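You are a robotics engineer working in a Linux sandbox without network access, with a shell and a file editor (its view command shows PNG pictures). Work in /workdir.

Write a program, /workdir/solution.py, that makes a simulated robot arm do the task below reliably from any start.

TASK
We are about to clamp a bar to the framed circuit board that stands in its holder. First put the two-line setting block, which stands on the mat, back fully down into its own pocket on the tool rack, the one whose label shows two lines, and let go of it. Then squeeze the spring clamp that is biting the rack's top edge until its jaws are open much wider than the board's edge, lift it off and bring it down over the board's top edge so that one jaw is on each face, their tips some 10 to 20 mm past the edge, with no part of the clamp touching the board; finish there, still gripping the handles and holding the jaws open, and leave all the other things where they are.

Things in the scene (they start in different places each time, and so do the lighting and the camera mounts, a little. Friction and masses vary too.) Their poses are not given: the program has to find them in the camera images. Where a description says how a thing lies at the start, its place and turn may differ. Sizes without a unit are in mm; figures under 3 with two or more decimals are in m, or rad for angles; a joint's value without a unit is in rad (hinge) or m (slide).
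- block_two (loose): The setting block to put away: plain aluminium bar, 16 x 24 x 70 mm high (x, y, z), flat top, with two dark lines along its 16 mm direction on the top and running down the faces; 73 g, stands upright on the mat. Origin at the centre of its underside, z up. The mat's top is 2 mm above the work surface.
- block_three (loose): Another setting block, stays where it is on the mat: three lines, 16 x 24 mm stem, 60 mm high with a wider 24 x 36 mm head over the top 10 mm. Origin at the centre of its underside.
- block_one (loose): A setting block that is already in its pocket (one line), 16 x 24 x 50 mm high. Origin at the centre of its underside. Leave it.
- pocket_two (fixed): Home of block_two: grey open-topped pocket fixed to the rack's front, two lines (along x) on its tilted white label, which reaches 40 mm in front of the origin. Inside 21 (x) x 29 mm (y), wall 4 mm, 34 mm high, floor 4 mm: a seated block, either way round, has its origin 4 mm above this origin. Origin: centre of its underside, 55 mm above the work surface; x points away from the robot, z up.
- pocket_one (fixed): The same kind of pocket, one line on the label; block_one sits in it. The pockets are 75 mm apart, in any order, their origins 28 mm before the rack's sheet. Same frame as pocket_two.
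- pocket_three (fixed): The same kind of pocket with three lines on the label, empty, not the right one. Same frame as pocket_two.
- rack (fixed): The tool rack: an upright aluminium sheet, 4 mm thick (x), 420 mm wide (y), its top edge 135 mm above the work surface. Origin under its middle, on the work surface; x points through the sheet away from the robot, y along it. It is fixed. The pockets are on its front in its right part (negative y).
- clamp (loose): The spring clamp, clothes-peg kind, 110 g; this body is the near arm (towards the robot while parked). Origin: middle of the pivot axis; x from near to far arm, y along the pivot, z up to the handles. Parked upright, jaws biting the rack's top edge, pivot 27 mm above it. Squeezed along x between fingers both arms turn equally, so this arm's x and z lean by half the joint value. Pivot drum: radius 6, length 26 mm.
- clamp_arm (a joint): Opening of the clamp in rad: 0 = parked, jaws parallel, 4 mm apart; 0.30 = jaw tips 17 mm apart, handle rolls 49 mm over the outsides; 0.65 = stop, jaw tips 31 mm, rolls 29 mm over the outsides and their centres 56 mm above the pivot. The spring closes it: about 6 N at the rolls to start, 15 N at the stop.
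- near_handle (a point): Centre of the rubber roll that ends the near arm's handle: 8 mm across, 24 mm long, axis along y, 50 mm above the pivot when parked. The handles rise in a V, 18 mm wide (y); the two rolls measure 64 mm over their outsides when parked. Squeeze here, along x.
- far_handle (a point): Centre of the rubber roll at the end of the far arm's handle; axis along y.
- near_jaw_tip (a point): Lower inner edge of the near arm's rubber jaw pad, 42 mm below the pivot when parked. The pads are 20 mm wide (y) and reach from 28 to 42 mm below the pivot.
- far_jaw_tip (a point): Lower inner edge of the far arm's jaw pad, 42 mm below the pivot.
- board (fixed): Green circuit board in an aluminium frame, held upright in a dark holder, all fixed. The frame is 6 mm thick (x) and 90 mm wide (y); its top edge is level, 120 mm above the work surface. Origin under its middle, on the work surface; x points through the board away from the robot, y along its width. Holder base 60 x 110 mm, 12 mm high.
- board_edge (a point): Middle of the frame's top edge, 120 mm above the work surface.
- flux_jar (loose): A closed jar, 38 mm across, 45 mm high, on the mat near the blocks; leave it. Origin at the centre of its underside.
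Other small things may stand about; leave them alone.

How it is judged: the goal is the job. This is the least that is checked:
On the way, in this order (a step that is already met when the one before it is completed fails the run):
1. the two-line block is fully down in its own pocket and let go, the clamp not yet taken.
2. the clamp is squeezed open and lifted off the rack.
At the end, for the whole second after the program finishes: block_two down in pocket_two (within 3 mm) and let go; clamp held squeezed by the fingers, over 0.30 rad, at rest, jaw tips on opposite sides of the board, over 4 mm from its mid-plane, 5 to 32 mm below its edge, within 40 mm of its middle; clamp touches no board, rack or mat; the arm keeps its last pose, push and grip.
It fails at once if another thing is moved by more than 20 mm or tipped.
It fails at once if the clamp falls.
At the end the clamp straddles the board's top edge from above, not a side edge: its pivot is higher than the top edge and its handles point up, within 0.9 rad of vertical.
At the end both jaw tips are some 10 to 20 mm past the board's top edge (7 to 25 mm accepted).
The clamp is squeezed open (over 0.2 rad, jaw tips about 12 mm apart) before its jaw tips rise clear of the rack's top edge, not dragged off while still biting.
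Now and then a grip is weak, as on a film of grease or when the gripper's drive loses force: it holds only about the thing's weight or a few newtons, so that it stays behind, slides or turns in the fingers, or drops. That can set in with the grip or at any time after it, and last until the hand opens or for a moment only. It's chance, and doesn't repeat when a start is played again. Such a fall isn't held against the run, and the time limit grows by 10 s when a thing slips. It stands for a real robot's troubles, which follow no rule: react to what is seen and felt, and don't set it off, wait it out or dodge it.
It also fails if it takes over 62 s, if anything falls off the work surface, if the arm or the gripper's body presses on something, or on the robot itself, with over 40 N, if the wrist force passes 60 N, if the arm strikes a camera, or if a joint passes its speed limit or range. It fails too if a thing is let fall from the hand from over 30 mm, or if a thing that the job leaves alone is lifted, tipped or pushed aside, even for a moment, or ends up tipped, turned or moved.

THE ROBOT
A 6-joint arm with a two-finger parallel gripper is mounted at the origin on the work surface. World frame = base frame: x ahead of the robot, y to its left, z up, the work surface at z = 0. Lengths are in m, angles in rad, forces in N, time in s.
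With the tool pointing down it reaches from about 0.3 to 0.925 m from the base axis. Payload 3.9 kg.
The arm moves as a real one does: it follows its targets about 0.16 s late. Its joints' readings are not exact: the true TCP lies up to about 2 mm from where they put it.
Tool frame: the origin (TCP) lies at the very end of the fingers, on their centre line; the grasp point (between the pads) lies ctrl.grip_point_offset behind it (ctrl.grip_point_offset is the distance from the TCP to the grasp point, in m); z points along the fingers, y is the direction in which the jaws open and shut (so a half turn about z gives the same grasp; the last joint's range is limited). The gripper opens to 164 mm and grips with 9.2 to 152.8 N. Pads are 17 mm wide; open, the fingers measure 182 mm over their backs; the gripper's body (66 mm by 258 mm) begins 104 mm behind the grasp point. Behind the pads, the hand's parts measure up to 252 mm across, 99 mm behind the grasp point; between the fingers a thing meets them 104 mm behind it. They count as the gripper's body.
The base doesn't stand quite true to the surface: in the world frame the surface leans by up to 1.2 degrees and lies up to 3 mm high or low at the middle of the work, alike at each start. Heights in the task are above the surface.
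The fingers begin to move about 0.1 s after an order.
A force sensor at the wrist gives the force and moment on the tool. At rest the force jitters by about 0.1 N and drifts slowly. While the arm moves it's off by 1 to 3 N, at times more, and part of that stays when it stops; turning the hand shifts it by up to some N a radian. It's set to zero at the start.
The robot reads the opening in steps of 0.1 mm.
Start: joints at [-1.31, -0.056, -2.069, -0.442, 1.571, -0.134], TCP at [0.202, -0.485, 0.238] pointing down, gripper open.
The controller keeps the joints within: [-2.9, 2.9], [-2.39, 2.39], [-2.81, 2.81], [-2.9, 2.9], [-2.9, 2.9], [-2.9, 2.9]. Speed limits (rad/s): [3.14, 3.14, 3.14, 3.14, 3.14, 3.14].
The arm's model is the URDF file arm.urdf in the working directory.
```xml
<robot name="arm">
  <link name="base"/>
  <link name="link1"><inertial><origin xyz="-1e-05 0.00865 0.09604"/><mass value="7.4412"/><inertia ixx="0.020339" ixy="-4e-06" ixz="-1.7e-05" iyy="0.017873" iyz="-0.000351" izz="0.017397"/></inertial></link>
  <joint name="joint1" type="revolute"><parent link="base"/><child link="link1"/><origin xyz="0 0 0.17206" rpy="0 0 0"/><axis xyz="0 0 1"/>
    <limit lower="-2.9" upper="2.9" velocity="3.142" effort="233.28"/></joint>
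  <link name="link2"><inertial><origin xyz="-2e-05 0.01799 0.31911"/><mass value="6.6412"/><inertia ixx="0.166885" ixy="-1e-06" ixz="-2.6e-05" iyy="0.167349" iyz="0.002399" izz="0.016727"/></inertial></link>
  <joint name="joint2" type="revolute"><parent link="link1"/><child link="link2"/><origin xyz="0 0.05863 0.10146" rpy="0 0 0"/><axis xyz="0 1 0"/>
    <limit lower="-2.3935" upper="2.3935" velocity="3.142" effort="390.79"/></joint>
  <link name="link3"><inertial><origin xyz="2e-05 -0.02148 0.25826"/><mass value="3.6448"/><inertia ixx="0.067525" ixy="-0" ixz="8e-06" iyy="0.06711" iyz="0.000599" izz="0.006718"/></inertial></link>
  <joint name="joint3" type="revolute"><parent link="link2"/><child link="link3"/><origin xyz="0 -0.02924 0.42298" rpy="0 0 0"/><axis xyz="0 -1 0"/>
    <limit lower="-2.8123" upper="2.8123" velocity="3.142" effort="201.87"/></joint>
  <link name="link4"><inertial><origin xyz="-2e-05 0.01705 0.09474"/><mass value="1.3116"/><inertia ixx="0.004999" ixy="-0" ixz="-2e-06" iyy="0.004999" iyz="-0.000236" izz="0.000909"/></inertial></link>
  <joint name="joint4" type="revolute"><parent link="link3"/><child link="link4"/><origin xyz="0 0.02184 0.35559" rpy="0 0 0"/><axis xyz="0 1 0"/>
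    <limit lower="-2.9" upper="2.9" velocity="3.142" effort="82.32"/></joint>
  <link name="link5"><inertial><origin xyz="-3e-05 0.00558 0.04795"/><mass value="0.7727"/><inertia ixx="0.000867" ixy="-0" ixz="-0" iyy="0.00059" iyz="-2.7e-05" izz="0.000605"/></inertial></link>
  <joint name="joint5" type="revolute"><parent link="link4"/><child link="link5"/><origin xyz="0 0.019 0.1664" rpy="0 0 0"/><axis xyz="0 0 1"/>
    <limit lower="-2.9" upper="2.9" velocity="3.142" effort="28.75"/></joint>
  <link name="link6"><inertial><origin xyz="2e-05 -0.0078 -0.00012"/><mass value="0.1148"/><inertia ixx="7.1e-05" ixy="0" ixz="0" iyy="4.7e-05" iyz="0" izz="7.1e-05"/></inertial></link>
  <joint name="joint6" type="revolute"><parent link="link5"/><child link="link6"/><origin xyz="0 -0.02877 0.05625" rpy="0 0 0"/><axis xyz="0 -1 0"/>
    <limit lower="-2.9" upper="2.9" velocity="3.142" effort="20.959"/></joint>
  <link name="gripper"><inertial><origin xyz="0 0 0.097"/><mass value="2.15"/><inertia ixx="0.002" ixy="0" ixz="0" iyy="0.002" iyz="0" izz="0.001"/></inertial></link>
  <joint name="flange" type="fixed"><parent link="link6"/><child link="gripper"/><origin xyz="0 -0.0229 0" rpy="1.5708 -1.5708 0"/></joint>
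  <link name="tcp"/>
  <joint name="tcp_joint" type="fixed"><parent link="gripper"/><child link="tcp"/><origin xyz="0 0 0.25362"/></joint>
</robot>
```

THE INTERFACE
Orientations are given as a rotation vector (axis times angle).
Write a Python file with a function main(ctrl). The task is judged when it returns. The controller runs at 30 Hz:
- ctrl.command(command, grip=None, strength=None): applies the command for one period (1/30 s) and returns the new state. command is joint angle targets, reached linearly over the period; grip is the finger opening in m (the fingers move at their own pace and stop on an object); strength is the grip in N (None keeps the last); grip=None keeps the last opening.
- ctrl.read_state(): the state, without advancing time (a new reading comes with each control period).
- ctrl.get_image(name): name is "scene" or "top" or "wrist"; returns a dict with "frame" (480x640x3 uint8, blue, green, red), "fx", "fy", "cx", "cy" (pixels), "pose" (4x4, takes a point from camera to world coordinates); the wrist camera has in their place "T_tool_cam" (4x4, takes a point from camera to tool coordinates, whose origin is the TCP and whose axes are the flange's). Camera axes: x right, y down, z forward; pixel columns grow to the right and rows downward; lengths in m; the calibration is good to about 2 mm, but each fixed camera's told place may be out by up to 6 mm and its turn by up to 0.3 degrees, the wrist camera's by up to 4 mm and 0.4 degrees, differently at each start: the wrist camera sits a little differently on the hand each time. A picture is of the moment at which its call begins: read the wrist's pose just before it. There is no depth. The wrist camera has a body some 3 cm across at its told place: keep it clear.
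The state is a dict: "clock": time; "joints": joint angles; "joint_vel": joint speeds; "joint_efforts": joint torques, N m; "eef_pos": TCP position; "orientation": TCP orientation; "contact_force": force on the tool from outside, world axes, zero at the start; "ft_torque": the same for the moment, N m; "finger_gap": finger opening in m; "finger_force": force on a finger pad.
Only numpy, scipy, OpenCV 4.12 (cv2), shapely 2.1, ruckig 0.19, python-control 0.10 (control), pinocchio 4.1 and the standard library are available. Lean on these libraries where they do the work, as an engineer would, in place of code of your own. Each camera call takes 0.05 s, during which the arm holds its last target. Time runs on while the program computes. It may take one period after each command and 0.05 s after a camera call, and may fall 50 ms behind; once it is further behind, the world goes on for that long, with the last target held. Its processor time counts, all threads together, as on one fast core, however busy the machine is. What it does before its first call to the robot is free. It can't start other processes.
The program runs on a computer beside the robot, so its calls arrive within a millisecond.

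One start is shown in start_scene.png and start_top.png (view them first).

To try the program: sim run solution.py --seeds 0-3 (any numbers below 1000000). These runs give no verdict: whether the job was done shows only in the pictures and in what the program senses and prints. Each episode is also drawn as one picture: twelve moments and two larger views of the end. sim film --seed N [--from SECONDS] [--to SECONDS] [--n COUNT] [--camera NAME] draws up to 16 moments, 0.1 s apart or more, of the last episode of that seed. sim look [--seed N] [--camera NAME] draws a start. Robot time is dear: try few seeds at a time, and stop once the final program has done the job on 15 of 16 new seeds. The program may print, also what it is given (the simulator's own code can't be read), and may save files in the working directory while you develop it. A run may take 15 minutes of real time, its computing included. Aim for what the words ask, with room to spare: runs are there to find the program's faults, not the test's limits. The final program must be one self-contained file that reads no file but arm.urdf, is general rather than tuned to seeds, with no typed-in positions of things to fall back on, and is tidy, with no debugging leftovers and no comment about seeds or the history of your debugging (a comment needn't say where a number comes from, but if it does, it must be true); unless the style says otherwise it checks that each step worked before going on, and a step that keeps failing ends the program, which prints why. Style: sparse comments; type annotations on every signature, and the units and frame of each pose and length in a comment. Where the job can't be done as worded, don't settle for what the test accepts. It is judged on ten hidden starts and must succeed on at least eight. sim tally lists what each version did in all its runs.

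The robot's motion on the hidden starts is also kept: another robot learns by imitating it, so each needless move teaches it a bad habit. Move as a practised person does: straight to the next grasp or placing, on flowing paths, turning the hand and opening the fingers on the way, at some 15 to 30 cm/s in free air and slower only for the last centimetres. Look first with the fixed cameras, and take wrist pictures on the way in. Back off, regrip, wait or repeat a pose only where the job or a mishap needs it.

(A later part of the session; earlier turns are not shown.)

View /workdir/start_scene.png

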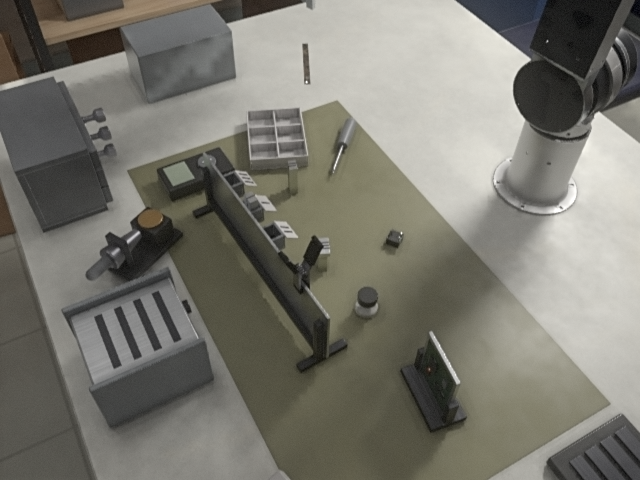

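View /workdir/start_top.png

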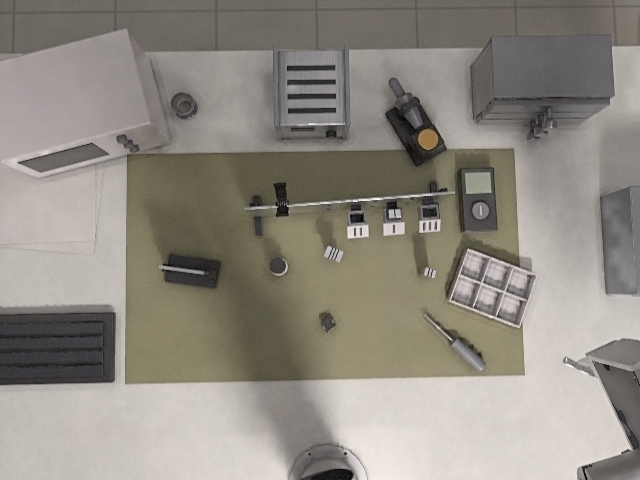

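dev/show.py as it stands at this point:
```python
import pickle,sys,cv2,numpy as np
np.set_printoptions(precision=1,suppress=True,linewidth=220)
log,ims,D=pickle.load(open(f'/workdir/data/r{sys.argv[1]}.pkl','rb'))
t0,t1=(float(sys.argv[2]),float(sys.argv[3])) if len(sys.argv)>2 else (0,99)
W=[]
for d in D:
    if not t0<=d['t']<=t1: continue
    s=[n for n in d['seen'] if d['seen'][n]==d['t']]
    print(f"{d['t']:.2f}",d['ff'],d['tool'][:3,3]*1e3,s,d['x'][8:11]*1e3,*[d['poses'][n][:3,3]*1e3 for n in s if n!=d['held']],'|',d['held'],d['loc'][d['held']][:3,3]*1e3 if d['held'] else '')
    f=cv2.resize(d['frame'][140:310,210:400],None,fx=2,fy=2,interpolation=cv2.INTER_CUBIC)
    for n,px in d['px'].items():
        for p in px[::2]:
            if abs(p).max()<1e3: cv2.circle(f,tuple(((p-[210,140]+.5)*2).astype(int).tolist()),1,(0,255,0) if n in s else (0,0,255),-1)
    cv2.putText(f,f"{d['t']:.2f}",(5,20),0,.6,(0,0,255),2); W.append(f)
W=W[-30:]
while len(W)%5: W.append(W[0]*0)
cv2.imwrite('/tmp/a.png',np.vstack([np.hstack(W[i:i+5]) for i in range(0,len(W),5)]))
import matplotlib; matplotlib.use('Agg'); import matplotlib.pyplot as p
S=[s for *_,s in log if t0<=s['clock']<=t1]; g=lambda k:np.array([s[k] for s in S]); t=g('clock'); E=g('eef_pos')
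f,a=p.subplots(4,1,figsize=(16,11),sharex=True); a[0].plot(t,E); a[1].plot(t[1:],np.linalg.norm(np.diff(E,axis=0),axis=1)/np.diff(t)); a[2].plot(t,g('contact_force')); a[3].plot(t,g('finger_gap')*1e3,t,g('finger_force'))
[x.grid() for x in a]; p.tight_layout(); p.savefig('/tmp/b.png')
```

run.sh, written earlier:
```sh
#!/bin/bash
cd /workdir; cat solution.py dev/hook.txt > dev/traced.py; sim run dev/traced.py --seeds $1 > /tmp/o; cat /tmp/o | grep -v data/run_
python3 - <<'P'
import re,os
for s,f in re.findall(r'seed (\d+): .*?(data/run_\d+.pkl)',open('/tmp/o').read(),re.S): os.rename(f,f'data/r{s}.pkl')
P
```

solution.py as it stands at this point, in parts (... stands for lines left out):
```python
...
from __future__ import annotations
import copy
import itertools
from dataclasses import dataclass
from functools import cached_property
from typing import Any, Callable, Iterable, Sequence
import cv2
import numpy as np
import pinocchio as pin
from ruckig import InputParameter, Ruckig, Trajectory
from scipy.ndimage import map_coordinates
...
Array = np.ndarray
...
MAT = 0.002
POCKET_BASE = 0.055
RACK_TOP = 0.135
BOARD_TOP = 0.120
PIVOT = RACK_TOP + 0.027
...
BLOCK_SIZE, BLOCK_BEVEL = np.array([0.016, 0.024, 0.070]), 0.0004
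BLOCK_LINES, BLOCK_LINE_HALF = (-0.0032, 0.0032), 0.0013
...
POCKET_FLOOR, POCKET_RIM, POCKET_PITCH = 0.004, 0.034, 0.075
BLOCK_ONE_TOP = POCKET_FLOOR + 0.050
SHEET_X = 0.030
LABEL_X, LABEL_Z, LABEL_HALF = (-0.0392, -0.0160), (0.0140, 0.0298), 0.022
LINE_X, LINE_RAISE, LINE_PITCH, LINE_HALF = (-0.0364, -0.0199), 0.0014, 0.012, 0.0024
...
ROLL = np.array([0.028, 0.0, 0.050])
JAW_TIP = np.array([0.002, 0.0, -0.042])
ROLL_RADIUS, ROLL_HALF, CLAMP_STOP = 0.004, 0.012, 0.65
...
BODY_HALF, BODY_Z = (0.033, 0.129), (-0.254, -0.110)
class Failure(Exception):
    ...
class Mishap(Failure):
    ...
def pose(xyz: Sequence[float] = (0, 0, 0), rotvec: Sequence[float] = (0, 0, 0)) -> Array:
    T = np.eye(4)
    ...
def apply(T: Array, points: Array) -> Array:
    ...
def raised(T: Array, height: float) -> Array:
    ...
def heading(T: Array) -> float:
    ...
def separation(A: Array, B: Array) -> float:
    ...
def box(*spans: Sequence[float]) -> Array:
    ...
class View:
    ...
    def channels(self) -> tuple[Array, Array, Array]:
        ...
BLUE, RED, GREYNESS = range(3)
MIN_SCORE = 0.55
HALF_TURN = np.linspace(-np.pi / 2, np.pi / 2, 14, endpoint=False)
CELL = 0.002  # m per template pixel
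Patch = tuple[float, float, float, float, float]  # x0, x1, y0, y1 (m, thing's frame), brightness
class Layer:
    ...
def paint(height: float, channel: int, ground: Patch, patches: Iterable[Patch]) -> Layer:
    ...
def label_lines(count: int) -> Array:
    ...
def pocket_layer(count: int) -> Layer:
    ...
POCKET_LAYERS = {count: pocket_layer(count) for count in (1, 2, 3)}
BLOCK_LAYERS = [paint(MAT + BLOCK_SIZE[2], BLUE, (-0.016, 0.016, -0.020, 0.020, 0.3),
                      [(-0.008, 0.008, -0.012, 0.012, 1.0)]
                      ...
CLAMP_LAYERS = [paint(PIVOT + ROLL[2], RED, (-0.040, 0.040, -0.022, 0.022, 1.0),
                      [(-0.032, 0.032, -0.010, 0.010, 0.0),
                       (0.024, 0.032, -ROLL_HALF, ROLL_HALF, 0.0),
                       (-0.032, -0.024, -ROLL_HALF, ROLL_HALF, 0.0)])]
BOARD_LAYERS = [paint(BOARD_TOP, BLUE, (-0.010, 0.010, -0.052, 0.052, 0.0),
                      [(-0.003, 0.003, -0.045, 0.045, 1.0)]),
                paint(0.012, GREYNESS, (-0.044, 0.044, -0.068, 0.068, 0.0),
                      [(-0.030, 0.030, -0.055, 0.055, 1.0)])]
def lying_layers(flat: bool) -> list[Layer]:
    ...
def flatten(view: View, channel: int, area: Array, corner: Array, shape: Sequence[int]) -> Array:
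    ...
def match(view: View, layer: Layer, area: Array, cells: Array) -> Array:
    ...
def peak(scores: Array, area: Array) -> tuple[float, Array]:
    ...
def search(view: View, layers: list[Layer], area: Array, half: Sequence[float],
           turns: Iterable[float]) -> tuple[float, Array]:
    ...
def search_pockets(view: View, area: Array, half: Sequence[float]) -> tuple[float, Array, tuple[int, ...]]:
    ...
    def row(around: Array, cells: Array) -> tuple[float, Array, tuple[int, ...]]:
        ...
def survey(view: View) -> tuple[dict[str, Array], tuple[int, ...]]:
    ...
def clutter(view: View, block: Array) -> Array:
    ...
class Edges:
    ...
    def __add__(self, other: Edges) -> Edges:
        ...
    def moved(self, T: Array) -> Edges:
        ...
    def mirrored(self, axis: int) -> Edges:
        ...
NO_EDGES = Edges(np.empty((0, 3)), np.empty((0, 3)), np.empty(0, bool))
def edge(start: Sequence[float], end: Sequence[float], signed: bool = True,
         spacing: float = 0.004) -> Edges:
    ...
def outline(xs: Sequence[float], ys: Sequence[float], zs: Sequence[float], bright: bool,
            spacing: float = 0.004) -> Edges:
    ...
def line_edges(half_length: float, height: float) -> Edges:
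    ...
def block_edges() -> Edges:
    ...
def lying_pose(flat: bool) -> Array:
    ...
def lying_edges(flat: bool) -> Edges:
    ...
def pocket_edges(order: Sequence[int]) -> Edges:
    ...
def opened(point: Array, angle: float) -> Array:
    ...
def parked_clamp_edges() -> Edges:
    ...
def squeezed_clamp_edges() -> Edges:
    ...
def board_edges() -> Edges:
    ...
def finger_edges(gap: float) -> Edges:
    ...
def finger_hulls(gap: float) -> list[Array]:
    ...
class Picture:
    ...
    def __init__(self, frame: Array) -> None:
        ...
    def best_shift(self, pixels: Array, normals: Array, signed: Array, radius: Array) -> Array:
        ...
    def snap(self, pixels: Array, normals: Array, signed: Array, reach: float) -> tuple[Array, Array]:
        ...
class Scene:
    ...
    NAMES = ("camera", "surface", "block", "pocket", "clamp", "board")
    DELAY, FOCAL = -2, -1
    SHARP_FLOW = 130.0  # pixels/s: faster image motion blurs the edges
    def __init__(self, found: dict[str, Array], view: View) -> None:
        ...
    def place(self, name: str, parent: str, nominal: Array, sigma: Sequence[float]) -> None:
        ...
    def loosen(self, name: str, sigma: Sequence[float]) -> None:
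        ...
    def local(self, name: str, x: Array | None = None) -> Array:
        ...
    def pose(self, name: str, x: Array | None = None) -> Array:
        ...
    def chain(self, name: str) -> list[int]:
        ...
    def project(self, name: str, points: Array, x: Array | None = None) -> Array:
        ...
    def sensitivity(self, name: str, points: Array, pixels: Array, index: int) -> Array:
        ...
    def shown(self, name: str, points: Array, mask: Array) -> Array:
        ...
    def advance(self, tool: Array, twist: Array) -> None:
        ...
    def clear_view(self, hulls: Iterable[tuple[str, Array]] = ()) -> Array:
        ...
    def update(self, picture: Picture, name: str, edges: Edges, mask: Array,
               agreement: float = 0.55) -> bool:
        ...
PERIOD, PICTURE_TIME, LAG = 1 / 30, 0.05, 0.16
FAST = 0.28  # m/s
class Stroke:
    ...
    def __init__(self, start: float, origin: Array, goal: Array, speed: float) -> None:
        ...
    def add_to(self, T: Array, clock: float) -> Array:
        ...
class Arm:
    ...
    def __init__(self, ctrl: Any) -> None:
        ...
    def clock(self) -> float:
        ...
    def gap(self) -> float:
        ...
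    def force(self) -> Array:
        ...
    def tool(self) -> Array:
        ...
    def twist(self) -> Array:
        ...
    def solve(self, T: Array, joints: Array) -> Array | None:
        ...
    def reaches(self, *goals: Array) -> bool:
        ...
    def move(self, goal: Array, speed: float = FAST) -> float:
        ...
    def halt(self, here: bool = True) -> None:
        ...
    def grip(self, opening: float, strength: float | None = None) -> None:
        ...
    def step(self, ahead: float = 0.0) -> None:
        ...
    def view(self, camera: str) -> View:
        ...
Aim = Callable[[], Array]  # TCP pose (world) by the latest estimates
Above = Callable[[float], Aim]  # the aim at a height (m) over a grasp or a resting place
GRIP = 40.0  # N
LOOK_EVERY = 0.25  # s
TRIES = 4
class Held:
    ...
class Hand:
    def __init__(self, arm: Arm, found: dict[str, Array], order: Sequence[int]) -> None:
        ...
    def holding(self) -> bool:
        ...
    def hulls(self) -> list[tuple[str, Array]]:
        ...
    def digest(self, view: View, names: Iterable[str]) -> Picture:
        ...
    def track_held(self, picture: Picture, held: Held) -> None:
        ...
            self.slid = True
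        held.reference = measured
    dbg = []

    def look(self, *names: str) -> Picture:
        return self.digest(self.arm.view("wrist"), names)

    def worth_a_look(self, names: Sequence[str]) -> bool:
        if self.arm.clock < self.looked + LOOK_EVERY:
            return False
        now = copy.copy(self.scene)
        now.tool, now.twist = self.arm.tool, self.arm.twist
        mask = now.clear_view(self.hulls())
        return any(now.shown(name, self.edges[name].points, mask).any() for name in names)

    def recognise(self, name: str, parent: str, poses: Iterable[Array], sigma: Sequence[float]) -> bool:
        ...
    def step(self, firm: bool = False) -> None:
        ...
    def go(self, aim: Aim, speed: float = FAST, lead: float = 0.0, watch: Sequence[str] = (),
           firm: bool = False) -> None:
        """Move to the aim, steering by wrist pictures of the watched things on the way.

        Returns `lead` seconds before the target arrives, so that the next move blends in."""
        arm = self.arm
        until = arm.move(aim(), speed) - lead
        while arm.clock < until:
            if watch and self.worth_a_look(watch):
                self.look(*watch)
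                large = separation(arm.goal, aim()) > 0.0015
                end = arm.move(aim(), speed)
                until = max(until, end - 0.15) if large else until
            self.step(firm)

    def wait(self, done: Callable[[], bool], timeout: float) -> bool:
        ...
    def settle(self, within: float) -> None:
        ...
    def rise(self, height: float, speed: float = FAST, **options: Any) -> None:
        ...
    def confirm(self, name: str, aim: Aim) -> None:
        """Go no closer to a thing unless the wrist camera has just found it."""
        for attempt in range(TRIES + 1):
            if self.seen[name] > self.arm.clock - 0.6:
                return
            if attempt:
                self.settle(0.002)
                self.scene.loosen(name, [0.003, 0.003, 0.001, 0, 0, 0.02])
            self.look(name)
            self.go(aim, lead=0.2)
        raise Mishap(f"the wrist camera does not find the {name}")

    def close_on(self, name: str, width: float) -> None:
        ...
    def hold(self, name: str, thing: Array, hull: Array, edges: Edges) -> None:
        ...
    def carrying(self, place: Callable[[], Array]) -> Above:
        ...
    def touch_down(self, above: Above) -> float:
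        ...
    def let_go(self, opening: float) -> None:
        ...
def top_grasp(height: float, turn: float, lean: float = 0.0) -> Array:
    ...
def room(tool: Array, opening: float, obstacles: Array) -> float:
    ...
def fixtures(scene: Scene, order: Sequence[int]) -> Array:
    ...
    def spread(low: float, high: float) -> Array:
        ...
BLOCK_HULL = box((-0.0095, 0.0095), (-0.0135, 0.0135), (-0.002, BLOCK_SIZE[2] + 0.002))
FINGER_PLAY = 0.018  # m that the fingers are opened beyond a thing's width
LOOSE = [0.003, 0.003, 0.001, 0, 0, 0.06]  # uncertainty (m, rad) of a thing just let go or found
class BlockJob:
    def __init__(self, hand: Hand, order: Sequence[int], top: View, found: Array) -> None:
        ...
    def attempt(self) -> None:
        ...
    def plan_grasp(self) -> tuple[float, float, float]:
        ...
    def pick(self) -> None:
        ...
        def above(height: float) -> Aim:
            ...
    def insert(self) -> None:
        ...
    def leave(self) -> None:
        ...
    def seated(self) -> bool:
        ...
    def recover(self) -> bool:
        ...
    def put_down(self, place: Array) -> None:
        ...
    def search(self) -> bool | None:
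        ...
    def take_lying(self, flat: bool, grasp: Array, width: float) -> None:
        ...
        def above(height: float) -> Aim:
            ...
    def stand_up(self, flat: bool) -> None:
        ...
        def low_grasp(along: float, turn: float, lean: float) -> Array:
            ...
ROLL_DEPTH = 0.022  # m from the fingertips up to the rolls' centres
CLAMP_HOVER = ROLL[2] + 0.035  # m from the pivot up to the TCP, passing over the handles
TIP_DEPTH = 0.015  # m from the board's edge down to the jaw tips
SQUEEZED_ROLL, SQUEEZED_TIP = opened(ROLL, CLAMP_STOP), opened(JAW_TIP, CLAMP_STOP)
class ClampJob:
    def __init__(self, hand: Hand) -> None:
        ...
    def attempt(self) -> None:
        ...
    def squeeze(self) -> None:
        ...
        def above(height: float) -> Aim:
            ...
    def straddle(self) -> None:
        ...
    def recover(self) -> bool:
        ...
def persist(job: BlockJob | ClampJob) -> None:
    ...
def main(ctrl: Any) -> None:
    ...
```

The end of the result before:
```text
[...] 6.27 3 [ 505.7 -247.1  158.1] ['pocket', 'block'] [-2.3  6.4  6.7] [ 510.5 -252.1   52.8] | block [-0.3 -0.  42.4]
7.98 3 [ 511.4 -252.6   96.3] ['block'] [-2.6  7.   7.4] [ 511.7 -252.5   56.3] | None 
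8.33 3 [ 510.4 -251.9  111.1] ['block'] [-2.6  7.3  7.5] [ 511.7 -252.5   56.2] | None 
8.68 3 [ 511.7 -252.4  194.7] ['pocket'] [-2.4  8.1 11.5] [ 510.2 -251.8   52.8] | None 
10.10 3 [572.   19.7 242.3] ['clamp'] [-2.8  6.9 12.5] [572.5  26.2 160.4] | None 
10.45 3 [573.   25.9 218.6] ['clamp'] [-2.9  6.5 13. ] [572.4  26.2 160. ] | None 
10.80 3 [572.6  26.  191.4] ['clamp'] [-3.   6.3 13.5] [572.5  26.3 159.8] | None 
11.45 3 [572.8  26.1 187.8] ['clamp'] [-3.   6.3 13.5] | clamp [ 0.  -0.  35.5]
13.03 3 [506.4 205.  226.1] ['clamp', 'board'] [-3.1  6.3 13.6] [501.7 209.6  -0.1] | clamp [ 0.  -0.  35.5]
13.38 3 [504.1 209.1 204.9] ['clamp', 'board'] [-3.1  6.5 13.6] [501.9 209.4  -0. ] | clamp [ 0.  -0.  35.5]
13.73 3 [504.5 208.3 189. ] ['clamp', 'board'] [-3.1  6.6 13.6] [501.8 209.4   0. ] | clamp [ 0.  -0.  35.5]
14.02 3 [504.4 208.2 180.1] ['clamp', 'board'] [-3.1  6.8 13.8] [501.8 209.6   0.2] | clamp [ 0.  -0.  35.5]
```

```bash
cd /workdir; python3 - <<'E'
s=open('solution.py').read()
def R(a,b):
    global s
    assert a in s,a
    s=s.replace(a,b)
R("if watch and self.worth_a_look(watch):","if arm.clock > self.looked + LOOK_EVERY and (firm or self.in_sight(watch)):")
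R("""    def worth_a_look(self, names: Sequence[str]) -> bool:
        if self.arm.clock < self.looked + LOOK_EVERY:
            return False
""","    def in_sight(self, names: Sequence[str]) -> bool:\n")
R("self.arm.clock - 0.6","self.arm.clock - LOOK_EVERY")
R("""            self.look(name)
            self.go(aim, lead=0.2)
""","""            self.look(name)
            self.go(aim, lead=0.25)
            if self.seen[name] == self.looked:
                return
""")
open('solution.py','w').write(s)
s=open('dev/hook.txt').read()
R("        st=s.c.command(q,grip=grip,strength=strength);","""        t=s.c.read_state()['clock']; h=_ev[0].held if _ev else None
        if INJ and h and h.name==INJ[0] and not hasattr(s,'t0'): s.t0=t; s.g0=h.gap; s.on=True
        if getattr(s,'on',0):
            if grip>0: s.on=False
            elif INJ[1]<=t-s.t0<=INJ[1]+INJ[2]: grip=s.g0+INJ[3]
        st=s.c.command(q,grip=grip,strength=strength);""")
R("PROBE=1","PROBE=0; INJ=@INJ@")
open('dev/hook.txt','w').write(s)
s=open('dev/run.sh').read()
R("cat solution.py dev/hook.txt >","cat solution.py dev/hook.txt | sed \"s/@INJ@/${2:-None}/\" >")
R("grep -v data/run_","grep -v 'data/run_\\|printed:'")
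open('dev/run.sh','w').write(s)
E
dev/run.sh 14 "('block',0,9,0.001)"; dev/run.sh 16 "('block',0.9,0.4,0.002)"
```

```text
seed 14: ran (19.55 s, 0.32 s of it while the program computed)
  peaks (forces smoothed over 0.04 s; joint_speed as a share of its limit): {'wrist_N': 9.84, 'joint_speed': 0.5}
    At 3.8 s the block slipped in the fingers.
    [(0.92, array([-0.088, -0.094]), None), (0.51, array([ 0.011, -0.059]), True), (0.53, array([ 0.078, -0.058]), False)]
    seat 0.5 [-1.2  0.   6.8]
    Done: the block is in its pocket and the open clamp straddles the board. [(10.1, 0.2, False, 0.96), (10.5, 0.1, False, 0.92), (11.2, 0.5, False, 0.67), (15.9, 0.8, False, 0.72), (17.1, 0.3, False, 0.52), (17.5, 0.2, False, 0.52), (17.8, 0.3, False, 0.55), (18.1, 0.2, False, 0.52)]
seed 14 drawn, picture: /workdir/pics/film_33_14.png
1 run
seed 16: ran (17.32 s, 0.88 s of it while the program computed)
  peaks (forces smoothed over 0.04 s; joint_speed as a share of its limit): {'wrist_N': 17.64, 'joint_speed': 0.64}
    At 5.2 s the block slipped in the fingers.
    [(0.67, array([-0.125, -0.147]), None), (0.93, array([-0.147,  0.053]), True), (0.65, array([-0.143,  0.05 ]), False)]
    spot 0.011963990430944106 [ 0.34251729 -0.17952524  0.00281477] 0.00851616316155654
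    Stopped: a pose is out of the arm's reach.
seed 16 drawn, picture: /workdir/pics/film_34_16.png
1 run
```

```bash
cd /workdir; python3 dev/show.py 14 3 6.5;  python3 dev/show.py 16 4 18
```

View /workdir/pics/film_34_16.png

View /tmp/a.png

```text
3.23 3 [ 462.9 -111.6   61.6] ['block'] [-0.6  6.5 10.5] [ 461.9 -111.7    1.7] | None 
3.75 3 [ 462.6 -112.    44.1] ['block'] [-0.6  6.5 10.5] | block [-0.2  0.  42.4]
5.20 3 [ 462.5 -112.    37.2] [] [-0.6  6.5 10.5] | None 
4.06 3 [ 481.1 -146.7   47.8] ['pocket', 'block'] [-2.8  6.  13.8] [ 560.1 -249.7   52.2] | block [-0.1 -0.  42.4]
4.41 3 [ 483. -148.  116.] ['pocket', 'block'] [-2.8  4.9 13.9] [ 560.2 -249.6   52.2] | block [-0.1 -0.  42.4]
5.16 3 [ 555.7 -242.9  159.4] ['pocket'] [-2.9  5.  13.9] [ 560.4 -249.5   52.1] | block [-0.1 -0.  42.4]
5.58 3 [ 561.  -249.7  144.4] [] [-2.9  5.  13.9] | None 
7.09 3 [ 541.3 -210.6  274.6] [] [-2.9  5.  13.9] | None 
7.37 3 [ 540.8 -210.   274.7] [] [-2.9  5.  13.9] | None 
8.01 3 [ 538.3 -209.7  273.1] ['block'] [-2.4  5.1 15.3] [ 402.9 -232.1   10.7] | None 
8.39 3 [ 423.6 -198.4  183.4] ['block'] [-2.3  4.8 15.8] [ 402.2 -232.4   10.9] | None 
8.74 3 [ 413.7 -198.5  149.8] ['block'] [-2.1  4.4 16.2] [ 401.8 -232.5   11.2] | None 
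9.09 3 [ 413.3 -198.7   98. ] ['block'] [-1.9  4.3 16.3] [ 401.7 -232.6   11.6] | None 
9.44 3 [ 413.1 -198.8   47.2] ['block'] [-1.9  4.3 16.2] [ 401.7 -232.7   11.6] | None 
9.79 3 [ 412.9 -199.3   30.4] ['block'] [-1.9  4.2 16.1] [ 401.7 -232.8   11.5] | None 
10.14 3 [ 412.2 -199.4   11.1] ['block'] [-1.9  4.2 16. ] [ 401.7 -232.8   11.5] | None 
10.49 3 [ 412.3 -199.5    7.6] [] [-1.9  4.2 16. ] | block [35.  -0.  -3.8]
15.07 3 [ 341.5 -191.2   51.9] ['block'] [-1.5  4.2 16.8] [ 345.3 -146.6   11.9] | None
```

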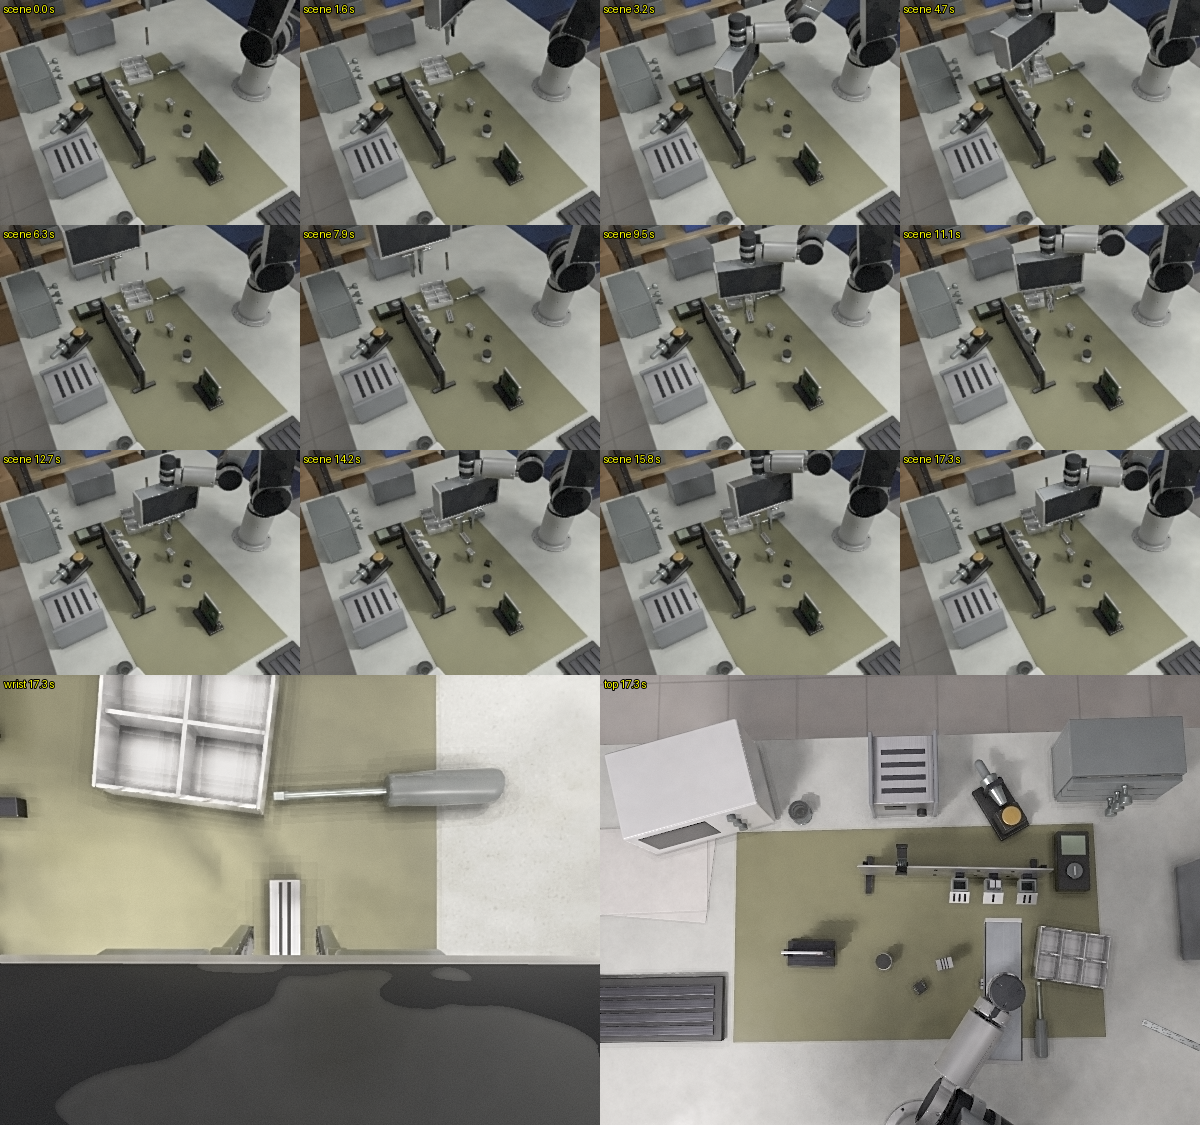

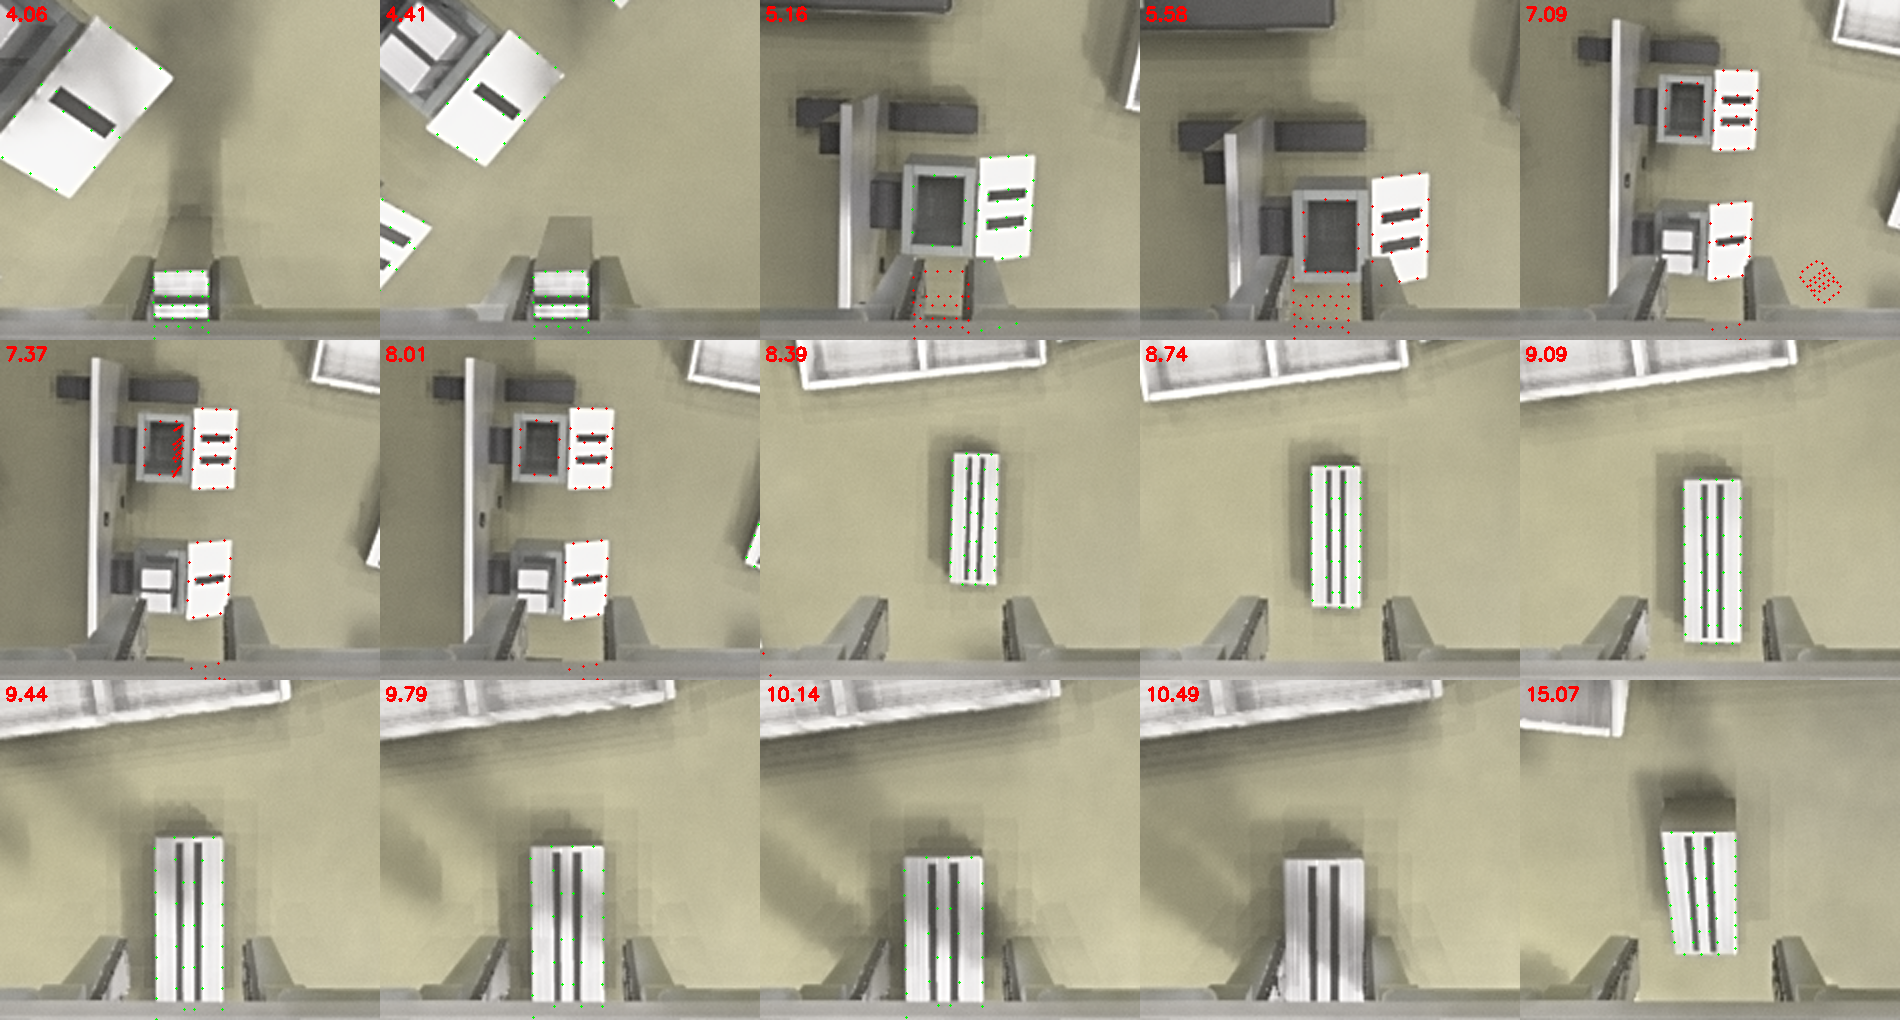

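```bash
cd /workdir; python3 - <<'E'
import pickle,numpy as np
np.set_printoptions(precision=2,suppress=True,linewidth=200)
log,ims,D=pickle.load(open('/workdir/data/r16.pkl','rb'))
for q,g,s in log[-70::8]+log[-1:]: print(round(s['clock'],2),q,s['eef_pos']*1e3)
E
```

View /tmp/b.png

```text
13.53 [-0.66  0.34 -2.74 -1.5   1.57  0.95] [ 342.49 -179.75    7.98]
13.79 [-0.66  0.18 -2.72 -1.31  1.57  0.95] [ 341.6  -179.07   16.33]
14.06 [-0.67  0.04 -2.67 -1.12  1.57  0.95] [ 342.26 -179.68   51.27]
14.32 [-0.81  0.04 -2.54 -0.83  1.73  0.8 ] [ 341.83 -180.61   59.84]
14.59 [-0.96  0.17 -2.3  -0.4   1.91  0.58] [ 341.8  -186.07   54.67]
14.86 [-0.99  0.24 -2.21 -0.26  1.95  0.51] [ 341.33 -190.54   51.95]
15.18 [-0.99  0.23 -2.21 -0.27  1.95  0.51] [ 341.91 -191.31   52.01]
15.44 [-0.93  0.13 -2.36 -0.51  1.87  0.63] [ 342.31 -191.14   51.64]
15.71 [-0.75  0.06 -2.62 -1.01  1.67  0.86] [ 342.91 -186.25   50.15]
15.88 [-0.59  0.14 -2.74 -1.35  1.48  1.02] [ 343.44 -182.35   49.53]
```

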